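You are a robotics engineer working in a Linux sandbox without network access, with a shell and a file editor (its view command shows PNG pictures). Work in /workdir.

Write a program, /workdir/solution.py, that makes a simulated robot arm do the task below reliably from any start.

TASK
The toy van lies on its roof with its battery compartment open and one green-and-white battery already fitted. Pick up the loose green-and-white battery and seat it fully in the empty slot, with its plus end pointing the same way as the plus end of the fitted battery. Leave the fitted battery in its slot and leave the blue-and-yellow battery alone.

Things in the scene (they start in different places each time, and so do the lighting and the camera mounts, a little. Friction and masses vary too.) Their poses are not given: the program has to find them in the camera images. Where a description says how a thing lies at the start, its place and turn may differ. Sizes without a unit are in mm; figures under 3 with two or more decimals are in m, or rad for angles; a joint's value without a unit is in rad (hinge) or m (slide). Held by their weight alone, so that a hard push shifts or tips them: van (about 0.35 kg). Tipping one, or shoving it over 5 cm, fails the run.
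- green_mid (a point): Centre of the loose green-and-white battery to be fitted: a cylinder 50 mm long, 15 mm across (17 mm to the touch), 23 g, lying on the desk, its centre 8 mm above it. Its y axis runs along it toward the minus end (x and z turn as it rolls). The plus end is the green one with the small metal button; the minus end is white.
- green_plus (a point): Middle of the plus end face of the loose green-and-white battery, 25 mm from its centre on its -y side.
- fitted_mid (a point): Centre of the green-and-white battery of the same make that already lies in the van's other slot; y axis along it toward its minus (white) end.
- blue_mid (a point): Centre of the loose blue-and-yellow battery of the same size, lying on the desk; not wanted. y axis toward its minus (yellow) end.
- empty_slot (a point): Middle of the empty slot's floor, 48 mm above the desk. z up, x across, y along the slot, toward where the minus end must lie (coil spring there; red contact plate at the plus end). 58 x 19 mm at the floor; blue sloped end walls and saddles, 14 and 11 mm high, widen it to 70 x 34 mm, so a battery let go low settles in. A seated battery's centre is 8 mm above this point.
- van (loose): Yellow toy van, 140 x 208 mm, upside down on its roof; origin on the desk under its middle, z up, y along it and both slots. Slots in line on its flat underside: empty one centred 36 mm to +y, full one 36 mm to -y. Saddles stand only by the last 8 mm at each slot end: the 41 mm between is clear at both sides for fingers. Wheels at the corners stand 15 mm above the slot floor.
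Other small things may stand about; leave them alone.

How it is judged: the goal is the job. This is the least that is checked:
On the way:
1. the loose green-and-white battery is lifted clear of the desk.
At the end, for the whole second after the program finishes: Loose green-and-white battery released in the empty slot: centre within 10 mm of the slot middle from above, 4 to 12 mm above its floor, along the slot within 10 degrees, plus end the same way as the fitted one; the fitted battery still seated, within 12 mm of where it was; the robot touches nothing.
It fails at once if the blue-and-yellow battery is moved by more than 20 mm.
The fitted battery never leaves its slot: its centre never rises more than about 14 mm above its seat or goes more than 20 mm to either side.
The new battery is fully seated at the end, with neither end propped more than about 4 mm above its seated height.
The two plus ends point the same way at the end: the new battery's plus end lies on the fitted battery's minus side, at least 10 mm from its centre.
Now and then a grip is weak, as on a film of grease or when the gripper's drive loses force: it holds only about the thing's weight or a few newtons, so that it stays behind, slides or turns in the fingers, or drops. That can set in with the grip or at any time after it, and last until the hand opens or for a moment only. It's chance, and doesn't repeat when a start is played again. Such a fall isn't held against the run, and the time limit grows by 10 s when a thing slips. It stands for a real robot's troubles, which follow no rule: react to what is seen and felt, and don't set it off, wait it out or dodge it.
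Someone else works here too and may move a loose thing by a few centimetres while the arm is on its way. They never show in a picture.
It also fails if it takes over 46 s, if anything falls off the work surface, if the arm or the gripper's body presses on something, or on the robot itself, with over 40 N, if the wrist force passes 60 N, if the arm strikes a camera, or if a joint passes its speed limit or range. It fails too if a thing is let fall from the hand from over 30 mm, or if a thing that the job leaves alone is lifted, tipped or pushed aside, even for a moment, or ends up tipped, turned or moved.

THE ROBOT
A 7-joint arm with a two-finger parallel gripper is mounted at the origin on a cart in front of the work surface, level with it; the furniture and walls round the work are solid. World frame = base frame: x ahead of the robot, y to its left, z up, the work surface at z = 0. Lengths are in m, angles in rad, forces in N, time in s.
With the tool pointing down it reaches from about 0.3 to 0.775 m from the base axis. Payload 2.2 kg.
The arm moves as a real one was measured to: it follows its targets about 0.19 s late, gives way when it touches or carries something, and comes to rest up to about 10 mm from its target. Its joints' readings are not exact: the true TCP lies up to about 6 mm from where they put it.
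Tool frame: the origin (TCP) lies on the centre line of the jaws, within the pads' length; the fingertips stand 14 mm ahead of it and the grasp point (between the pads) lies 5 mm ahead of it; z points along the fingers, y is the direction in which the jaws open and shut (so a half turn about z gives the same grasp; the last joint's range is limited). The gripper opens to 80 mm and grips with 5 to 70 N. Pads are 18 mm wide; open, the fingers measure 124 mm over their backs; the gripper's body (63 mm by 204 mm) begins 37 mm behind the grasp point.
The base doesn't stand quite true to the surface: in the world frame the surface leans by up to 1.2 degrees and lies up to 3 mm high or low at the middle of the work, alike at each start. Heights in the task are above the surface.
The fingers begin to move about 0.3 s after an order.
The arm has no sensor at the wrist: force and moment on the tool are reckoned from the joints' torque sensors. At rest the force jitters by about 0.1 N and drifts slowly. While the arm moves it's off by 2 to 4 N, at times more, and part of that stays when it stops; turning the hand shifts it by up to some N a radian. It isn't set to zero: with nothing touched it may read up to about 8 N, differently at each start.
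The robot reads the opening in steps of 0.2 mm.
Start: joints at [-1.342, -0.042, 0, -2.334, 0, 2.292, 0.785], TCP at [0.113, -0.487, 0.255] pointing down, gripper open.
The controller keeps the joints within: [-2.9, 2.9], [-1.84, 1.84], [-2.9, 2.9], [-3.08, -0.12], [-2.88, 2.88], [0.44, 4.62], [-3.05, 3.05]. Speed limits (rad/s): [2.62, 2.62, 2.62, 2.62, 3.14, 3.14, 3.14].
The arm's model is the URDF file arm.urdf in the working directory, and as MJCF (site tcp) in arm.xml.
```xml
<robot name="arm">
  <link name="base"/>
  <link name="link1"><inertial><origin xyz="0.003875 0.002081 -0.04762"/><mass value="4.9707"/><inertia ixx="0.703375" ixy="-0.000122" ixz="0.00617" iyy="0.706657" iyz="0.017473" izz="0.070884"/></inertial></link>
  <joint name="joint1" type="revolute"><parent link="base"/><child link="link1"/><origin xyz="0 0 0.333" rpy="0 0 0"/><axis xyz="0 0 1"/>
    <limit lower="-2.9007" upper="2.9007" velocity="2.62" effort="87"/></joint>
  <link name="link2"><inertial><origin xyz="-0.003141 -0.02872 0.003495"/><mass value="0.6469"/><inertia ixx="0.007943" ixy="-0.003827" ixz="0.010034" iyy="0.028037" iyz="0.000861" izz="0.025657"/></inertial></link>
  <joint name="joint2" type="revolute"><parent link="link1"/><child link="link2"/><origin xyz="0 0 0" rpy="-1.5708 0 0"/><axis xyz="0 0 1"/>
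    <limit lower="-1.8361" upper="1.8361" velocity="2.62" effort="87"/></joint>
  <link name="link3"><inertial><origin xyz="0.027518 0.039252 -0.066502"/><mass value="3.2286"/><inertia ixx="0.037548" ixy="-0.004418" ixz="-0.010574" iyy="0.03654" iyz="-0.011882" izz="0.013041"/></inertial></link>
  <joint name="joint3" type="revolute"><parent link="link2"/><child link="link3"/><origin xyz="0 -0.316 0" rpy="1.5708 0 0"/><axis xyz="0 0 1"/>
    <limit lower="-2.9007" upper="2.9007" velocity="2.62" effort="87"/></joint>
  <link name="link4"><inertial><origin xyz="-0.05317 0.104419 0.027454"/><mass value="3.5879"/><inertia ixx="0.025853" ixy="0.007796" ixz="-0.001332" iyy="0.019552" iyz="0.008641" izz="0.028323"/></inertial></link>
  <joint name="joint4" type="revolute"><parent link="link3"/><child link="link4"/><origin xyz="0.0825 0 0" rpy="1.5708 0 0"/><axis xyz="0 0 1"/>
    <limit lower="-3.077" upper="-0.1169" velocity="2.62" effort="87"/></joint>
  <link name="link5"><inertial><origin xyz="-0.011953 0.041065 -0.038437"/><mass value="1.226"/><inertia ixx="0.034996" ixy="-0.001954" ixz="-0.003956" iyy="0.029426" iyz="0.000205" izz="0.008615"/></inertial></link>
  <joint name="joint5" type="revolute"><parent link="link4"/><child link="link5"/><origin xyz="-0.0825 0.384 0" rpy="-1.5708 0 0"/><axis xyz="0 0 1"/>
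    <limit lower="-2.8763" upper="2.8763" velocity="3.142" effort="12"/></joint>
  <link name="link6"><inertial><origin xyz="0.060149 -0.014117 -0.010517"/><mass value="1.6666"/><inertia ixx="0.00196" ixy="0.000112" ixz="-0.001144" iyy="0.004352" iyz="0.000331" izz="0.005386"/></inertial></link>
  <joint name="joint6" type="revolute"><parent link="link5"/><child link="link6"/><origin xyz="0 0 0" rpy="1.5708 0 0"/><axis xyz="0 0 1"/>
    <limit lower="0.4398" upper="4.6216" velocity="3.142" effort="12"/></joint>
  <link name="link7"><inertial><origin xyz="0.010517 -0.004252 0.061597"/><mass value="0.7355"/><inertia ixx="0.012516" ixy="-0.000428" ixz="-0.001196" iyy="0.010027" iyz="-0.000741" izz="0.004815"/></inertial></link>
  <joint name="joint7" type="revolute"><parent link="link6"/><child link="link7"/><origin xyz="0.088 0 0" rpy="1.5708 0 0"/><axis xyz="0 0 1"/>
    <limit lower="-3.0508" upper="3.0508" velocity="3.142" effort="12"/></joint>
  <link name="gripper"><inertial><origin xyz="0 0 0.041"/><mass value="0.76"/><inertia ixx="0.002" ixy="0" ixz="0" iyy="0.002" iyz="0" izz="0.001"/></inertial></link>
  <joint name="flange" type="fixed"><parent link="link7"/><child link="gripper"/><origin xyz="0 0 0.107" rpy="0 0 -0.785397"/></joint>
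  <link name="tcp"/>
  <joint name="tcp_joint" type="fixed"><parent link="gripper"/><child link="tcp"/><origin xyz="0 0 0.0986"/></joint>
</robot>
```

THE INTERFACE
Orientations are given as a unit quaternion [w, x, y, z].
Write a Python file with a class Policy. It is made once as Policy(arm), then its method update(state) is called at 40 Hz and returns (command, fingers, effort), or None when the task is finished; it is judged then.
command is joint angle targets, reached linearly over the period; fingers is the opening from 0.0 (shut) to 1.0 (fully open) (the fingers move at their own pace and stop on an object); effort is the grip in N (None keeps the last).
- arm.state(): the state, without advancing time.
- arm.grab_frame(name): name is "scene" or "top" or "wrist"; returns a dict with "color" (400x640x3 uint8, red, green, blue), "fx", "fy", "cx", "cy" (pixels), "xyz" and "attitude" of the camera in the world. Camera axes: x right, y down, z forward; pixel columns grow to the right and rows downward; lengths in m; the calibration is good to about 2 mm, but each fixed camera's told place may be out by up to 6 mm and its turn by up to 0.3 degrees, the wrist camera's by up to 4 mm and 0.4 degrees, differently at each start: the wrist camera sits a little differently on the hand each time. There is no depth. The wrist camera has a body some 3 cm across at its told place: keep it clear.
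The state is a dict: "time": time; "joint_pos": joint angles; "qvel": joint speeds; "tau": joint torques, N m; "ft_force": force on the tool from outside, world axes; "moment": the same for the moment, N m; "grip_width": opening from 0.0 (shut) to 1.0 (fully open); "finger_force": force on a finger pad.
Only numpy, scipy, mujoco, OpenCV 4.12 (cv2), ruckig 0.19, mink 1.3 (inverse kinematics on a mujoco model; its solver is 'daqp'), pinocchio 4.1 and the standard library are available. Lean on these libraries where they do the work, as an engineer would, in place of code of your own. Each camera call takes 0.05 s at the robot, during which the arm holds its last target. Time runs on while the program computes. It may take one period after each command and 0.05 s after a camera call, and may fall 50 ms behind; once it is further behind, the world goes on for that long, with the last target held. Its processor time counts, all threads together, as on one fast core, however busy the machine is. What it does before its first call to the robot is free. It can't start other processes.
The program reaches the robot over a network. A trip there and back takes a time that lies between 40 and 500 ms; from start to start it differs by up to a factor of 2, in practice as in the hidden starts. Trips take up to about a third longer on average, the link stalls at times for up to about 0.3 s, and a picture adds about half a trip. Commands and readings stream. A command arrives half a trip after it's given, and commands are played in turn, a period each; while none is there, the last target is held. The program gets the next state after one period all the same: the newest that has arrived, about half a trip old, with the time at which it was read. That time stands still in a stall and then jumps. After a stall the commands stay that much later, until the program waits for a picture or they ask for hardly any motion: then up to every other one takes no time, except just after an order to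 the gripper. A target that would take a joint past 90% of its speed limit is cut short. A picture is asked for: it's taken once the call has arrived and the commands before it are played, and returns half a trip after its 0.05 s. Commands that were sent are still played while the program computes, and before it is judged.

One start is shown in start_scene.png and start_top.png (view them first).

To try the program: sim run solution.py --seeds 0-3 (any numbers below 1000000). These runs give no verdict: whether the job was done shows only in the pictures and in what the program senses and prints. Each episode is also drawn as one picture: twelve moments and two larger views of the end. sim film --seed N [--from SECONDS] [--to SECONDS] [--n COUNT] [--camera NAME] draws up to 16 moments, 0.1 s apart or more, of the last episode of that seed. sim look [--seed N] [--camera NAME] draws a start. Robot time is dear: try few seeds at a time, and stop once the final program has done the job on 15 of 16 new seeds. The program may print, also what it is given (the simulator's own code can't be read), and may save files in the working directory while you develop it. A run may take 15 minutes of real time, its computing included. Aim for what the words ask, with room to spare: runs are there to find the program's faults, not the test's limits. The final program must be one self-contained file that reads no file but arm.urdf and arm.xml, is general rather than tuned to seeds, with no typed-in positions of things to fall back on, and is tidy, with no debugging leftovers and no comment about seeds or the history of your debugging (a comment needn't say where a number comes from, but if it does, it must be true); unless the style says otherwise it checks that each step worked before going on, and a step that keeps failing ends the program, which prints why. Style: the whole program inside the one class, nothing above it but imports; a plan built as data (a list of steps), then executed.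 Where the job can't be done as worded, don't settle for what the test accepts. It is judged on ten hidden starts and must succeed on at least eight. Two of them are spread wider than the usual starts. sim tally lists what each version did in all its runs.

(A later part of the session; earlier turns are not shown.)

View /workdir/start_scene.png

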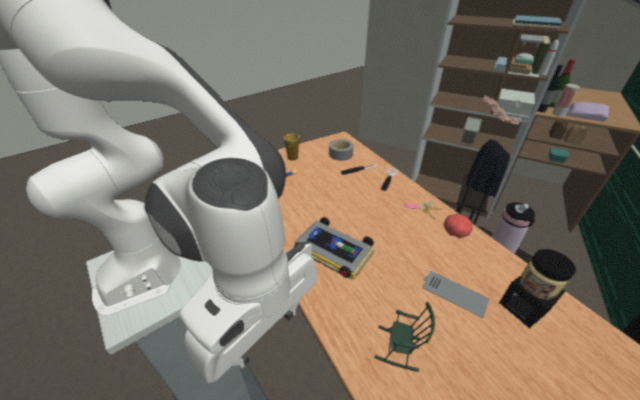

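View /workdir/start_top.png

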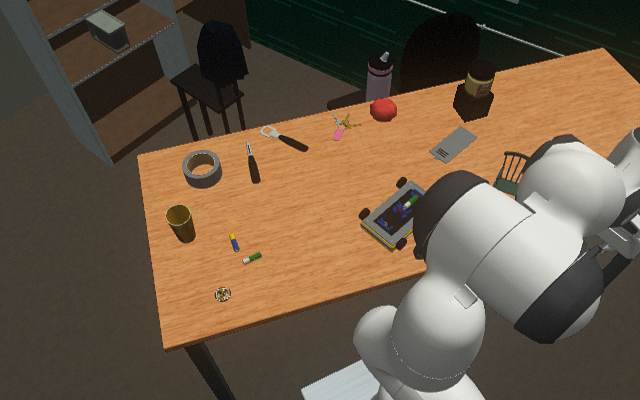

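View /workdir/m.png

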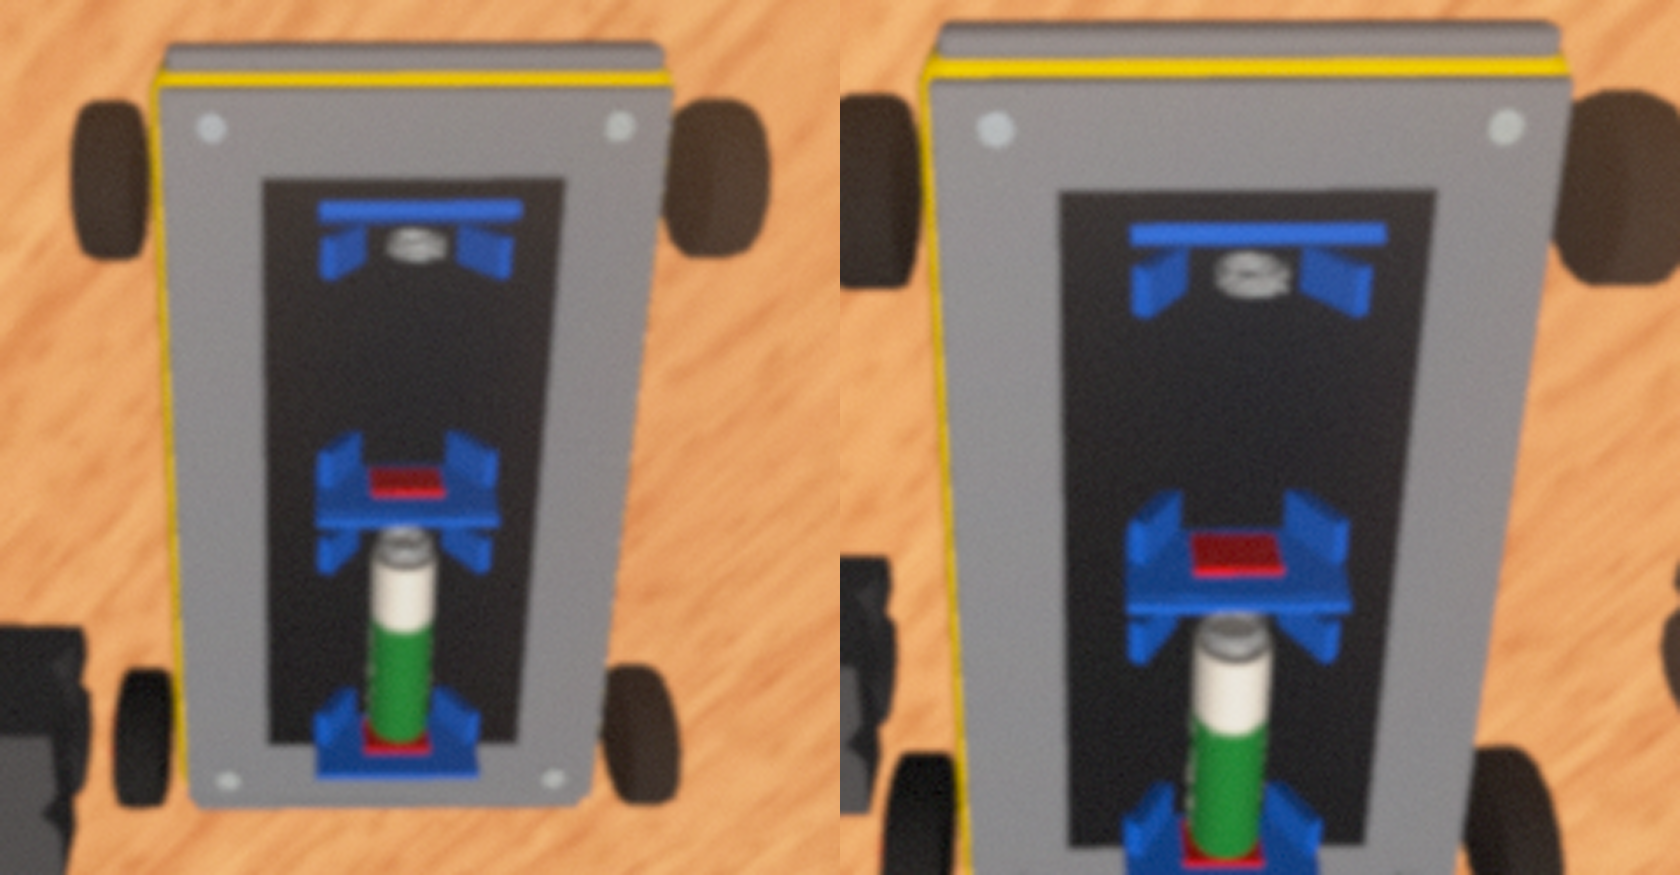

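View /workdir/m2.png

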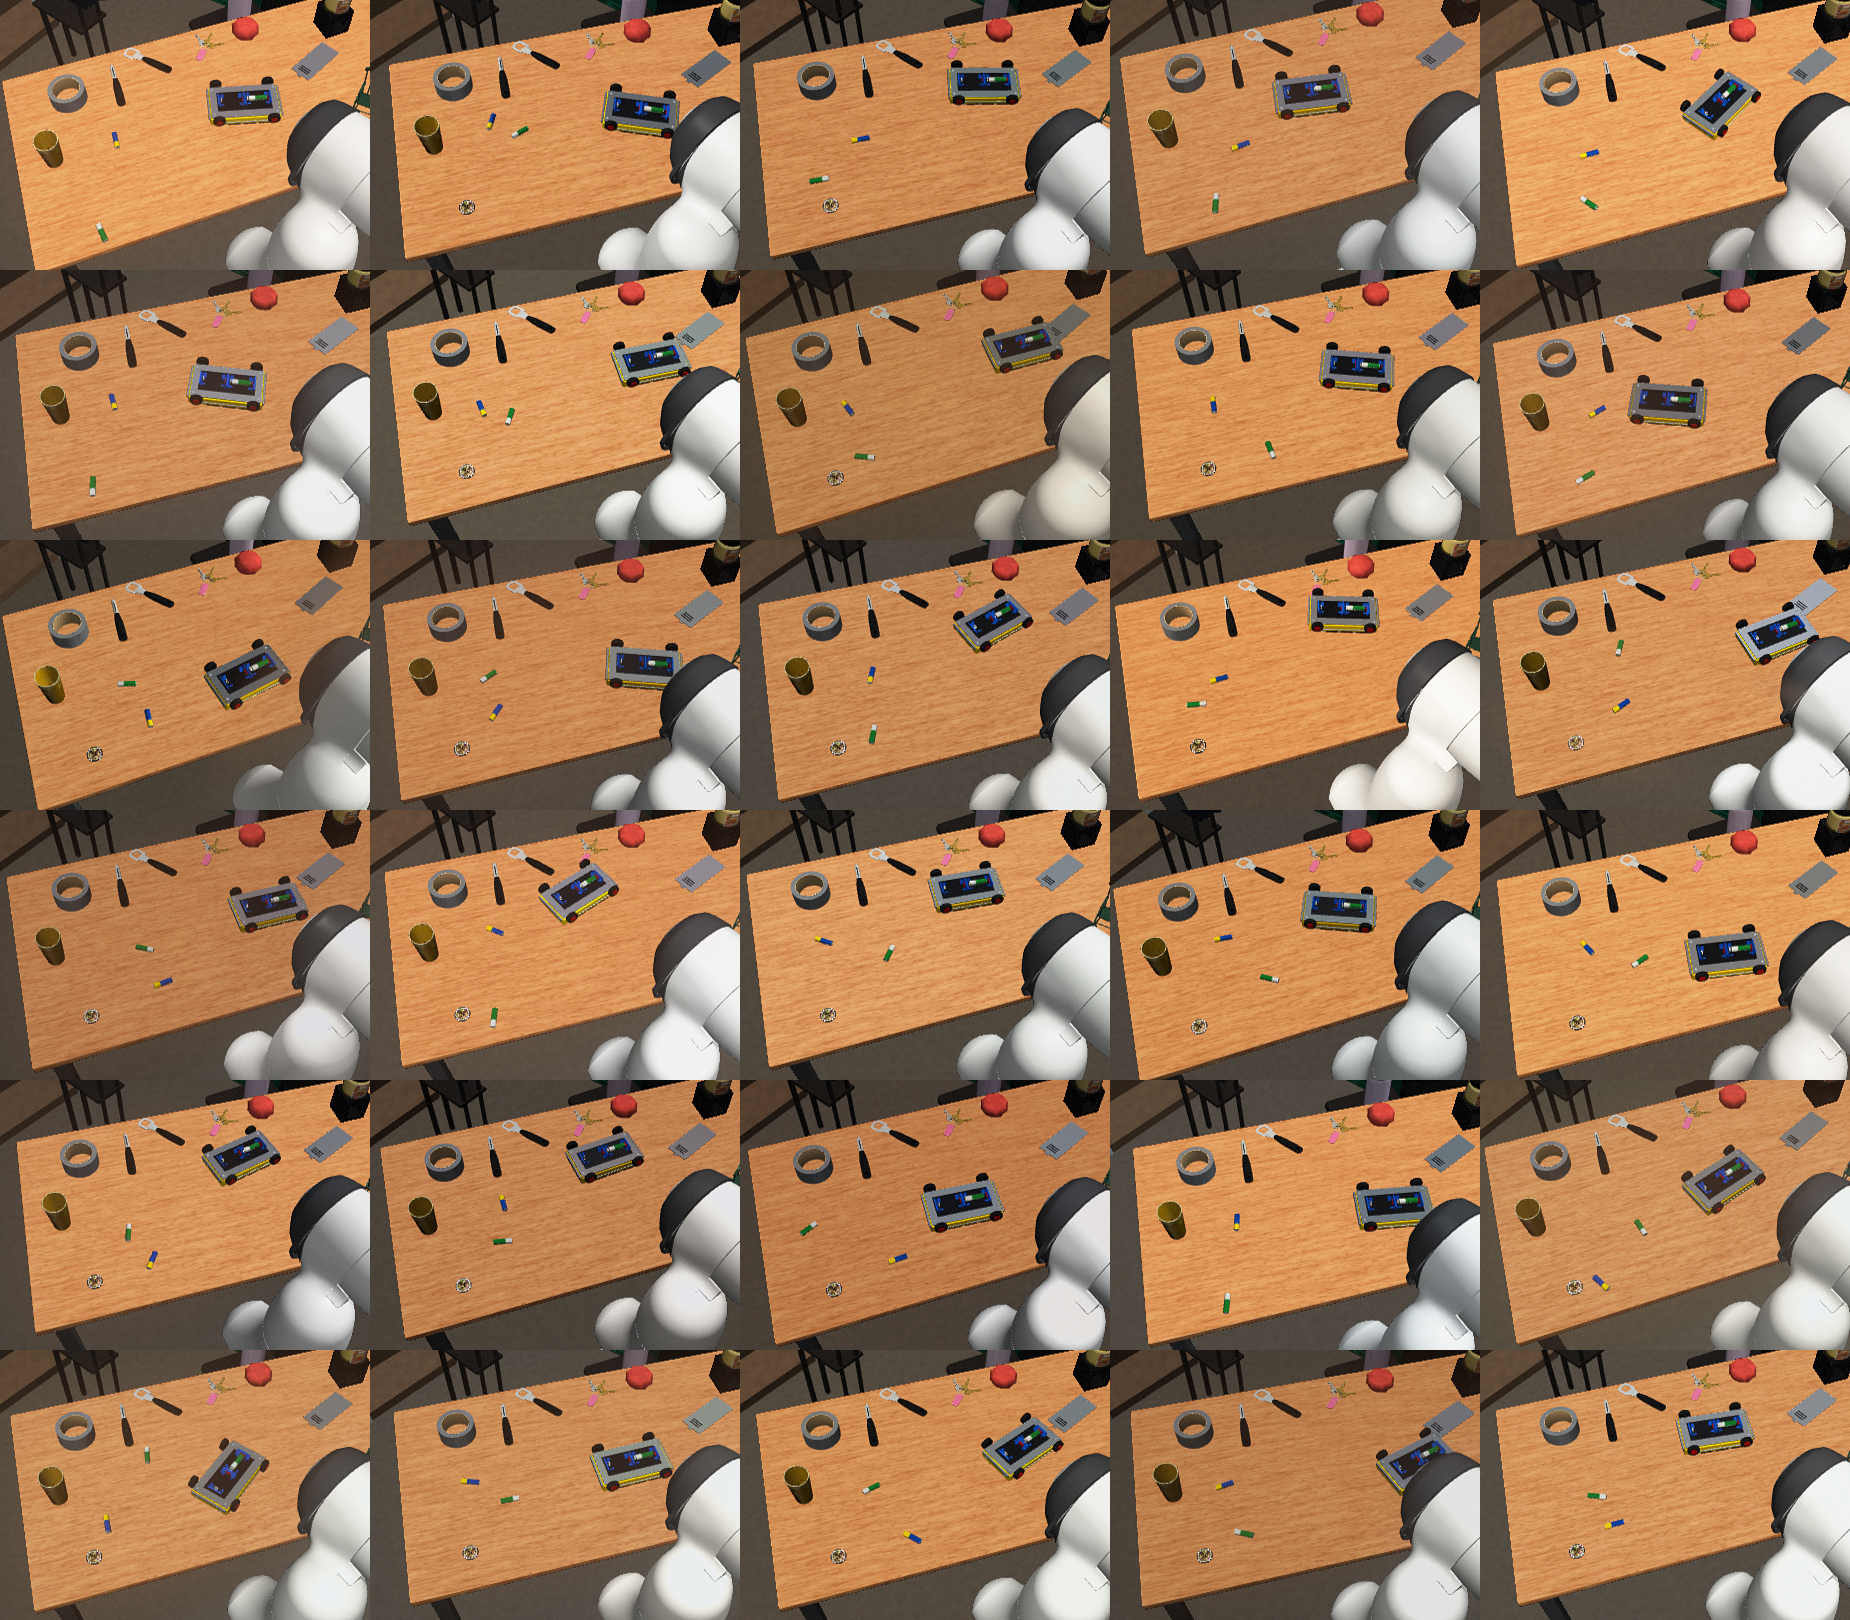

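```bash
cd /workdir; cat > an2.py <<'E'
import pickle,numpy as np,cv2
from scipy.spatial.transform import Rotation as R
np.set_printoptions(precision=4,suppress=True,linewidth=150)
l,F=pickle.load(open('dev/p1.pkl','rb'))
def z(i,x0,x1): return cv2.resize(F[i]['color'][290:400,x0:x1,::-1],None,fx=4,fy=4,interpolation=cv2.INTER_CUBIC)
cv2.imwrite('m.png',np.vstack([z(10,170,600),z(12,170,600),z(14,170,600)]))
print([f['st']['grip_width'] for f in F])
def ray(f,u,v): 
    r=R.from_quat(f['attitude'],scalar_first=True).apply([(u-f['cx'])/f['fx'],(v-f['cy'])/f['fy'],1]); return r
def g(f,u,v,z): r=ray(f,u,v); return f['xyz']+r*(z-f['xyz'][2])/r[2]
for zz in (0.044,0.048,0.052):
  for i,(x0,y0,ox),P in ((4,(240,130,0),[(262,179),(566,178),(516,744),(269,744),(211,128),(620,127),(553,779),(228,781)]),(5,(250,150,840),[(1059,191),(1437,189),(1364,846),(1069,847),(996,130),(1506,128)])):
    W=np.array([g(F[i],(u-ox+.5)/3.5-.5+x0,(v+.5)/3.5-.5+y0,zz) for u,v in P]); c=W[:4].mean(0); a=W[0]+W[1]-W[2]-W[3]; a/=np.linalg.norm(a); b=np.cross(a,[0,0,1])
    print(zz,i,c,np.round(1000*np.c_[(W-c)@b,(W-c)@a],1).tolist())
E
python3 an2.py
```

View /workdir/m.png

```text
[0.9991552795031056, 0.9991552795031056, 0.9991552795031056, 0.9991552795031056, 0.9991552795031056, 0.9991552795031056, 0.9991552795031056, 0.9991552795031056, 0.9991552795031056, 0.9991552795031056, 0.9991552795031056, 0.9991552795031056, 0.5006708074534161, 0.19895652173913042, 0.006559006211180125, 0.006559006211180125]
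0.044 4 [ 0.5719 -0.2318  0.044 ] [[-33.1, 78.7], [33.1, 78.9], [33.1, -78.6], [-33.1, -79.0], [-44.0, 90.1], [43.7, 90.2], [43.9, -90.6], [-44.4, -91.9]]
0.044 5 [ 0.5728 -0.2326  0.044 ] [[-33.4, 79.7], [33.4, 80.0], [33.6, -79.5], [-33.6, -80.2], [-44.2, 91.0], [44.2, 91.3]]
0.048 4 [ 0.5702 -0.2299  0.048 ] [[-32.6, 77.3], [32.6, 77.5], [32.5, -77.2], [-32.5, -77.6], [-43.2, 88.5], [42.9, 88.6], [43.2, -89.1], [-43.6, -90.3]]
0.048 5 [ 0.5706 -0.2302  0.048 ] [[-32.7, 78.0], [32.7, 78.3], [32.8, -77.8], [-32.8, -78.5], [-43.3, 89.1], [43.2, 89.3]]
0.052 4 [ 0.5684 -0.228   0.052 ] [[-32.0, 76.0], [32.0, 76.2], [31.9, -75.9], [-31.9, -76.2], [-42.4, 87.0], [42.2, 87.1], [42.4, -87.5], [-42.9, -88.8]]
0.052 5 [ 0.5684 -0.2277  0.052 ] [[-32.0, 76.2], [32.0, 76.5], [32.1, -76.0], [-32.1, -76.7], [-42.3, 87.1], [42.3, 87.3]]
```

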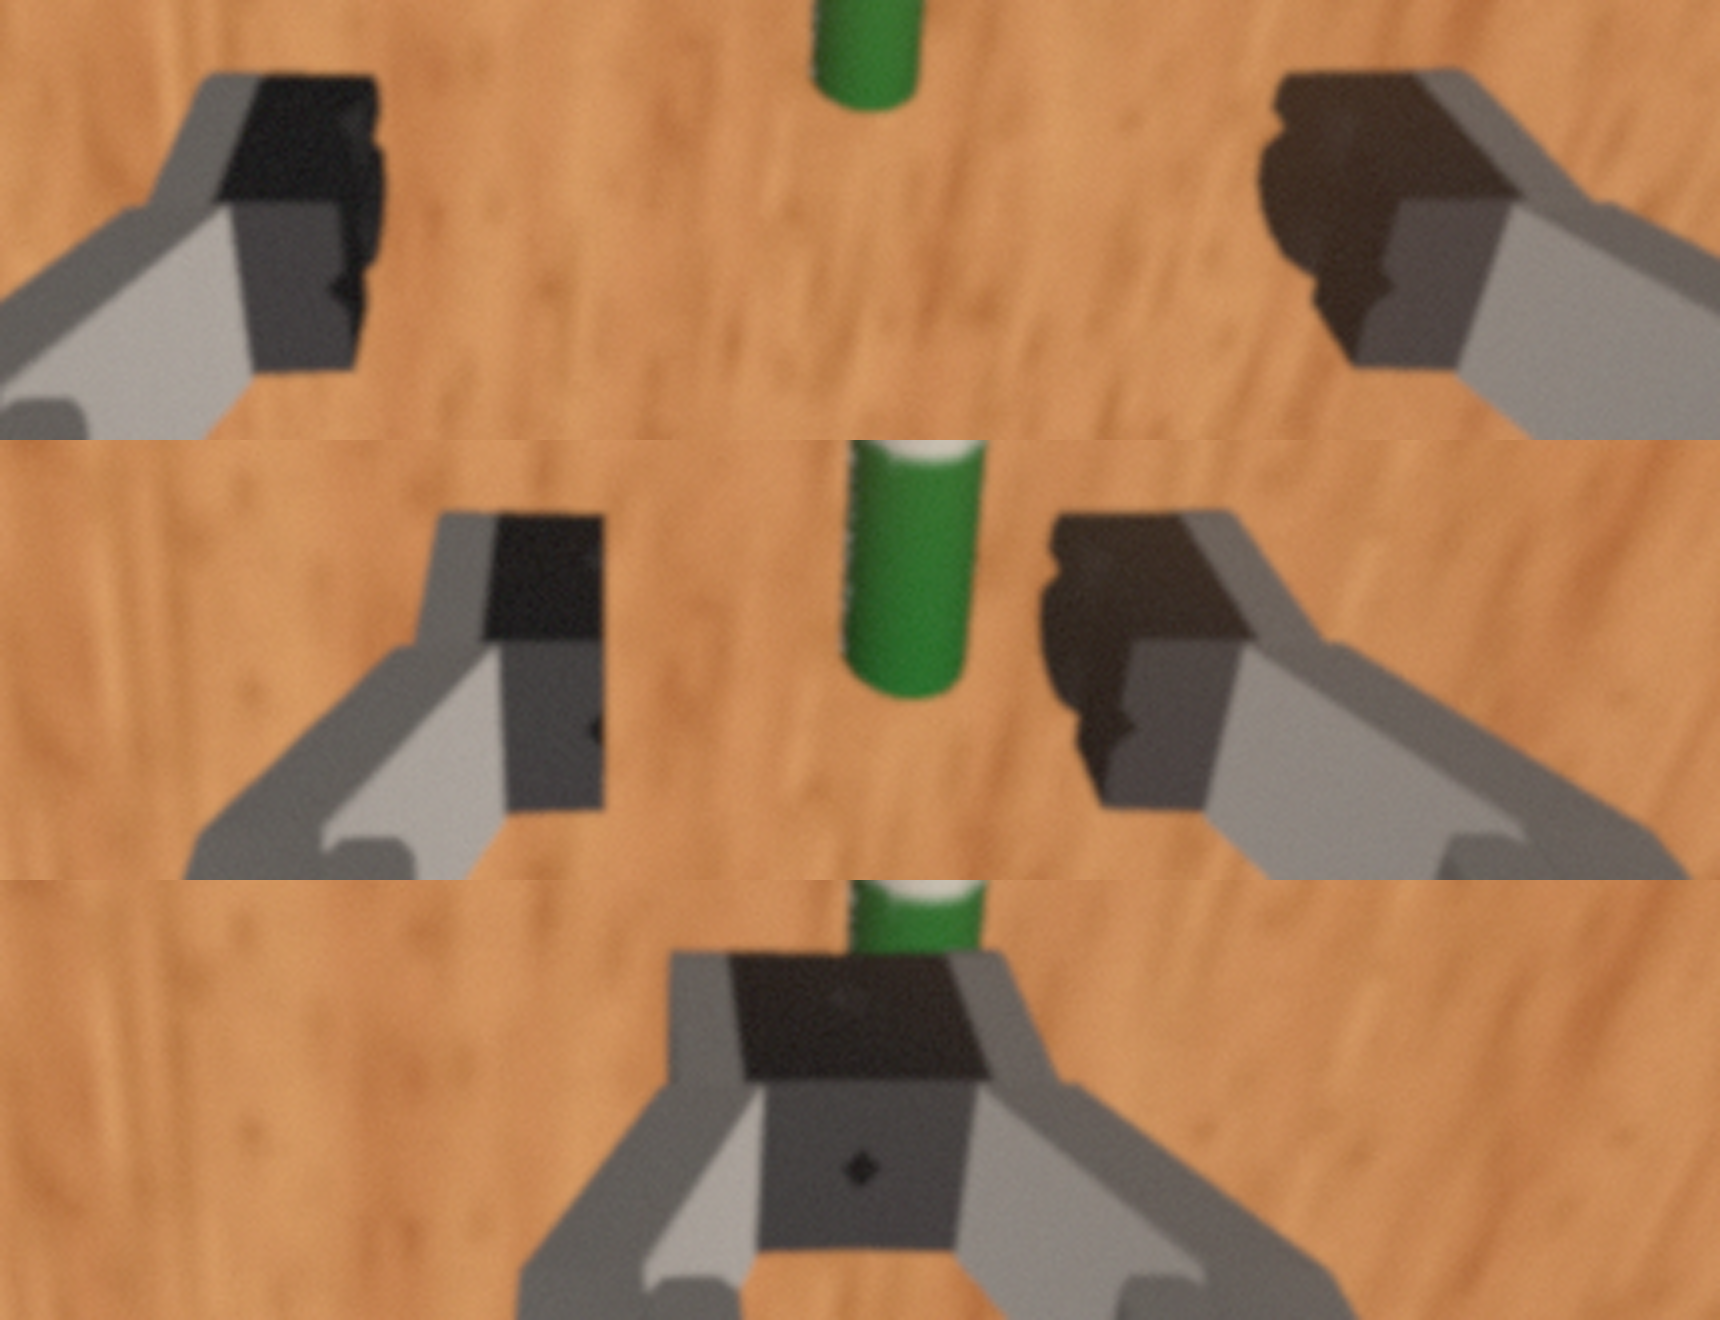

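```bash
cd /workdir; cat > an3.py <<'E'
import pickle,numpy as np,cv2
np.set_printoptions(precision=2,suppress=True,linewidth=150)
l,F=pickle.load(open('dev/p1.pkl','rb'))
for i,rows in ((8,range(3,396)),(2,range(3,390)),(3,range(3,255)),(9,range(3,255))):
    im=cv2.GaussianBlur(F[i]['color'].astype(np.float32),(0,0),1); c=im[...,0]-im[...,2]
    P=[]
    for v in rows:
        g=np.gradient(c[v]); g=(-g if i==2 else g)[:280]; k=np.argmax(g[2:-2])+2
        P.append((k+0.5*(g[k-1]-g[k+1])/(g[k-1]-2*g[k]+g[k+1]),v))
    P=np.array(P); ok=np.ones(len(P),bool)
    for t in (30,10,3,1.5): co=np.polyfit(P[ok,1],P[ok,0],2); ok=abs(np.polyval(co,P[:,1])-P[:,0])<t
    print(i,ok.mean(),P[[0,-1]].tolist(),'sag px',co[0]*(len(P)/2)**2)
E
python3 an3.py
```

```text
8 0.09669211195928754 [[98.79856587946415, 3.0], [224.00302642351016, 395.0]] sag px 56.62179749643667
2 0.06459948320413436 [[100.1709836423397, 3.0], [138.20081901550293, 389.0]] sag px -99.75629541760404
3 1.0 [[132.73508697748184, 3.0], [2.596325248479843, 254.0]] sag px -0.03916675120839496
9 1.0 [[12.071166895329952, 3.0], [76.76918891072273, 254.0]] sag px 0.18416258550910328
```

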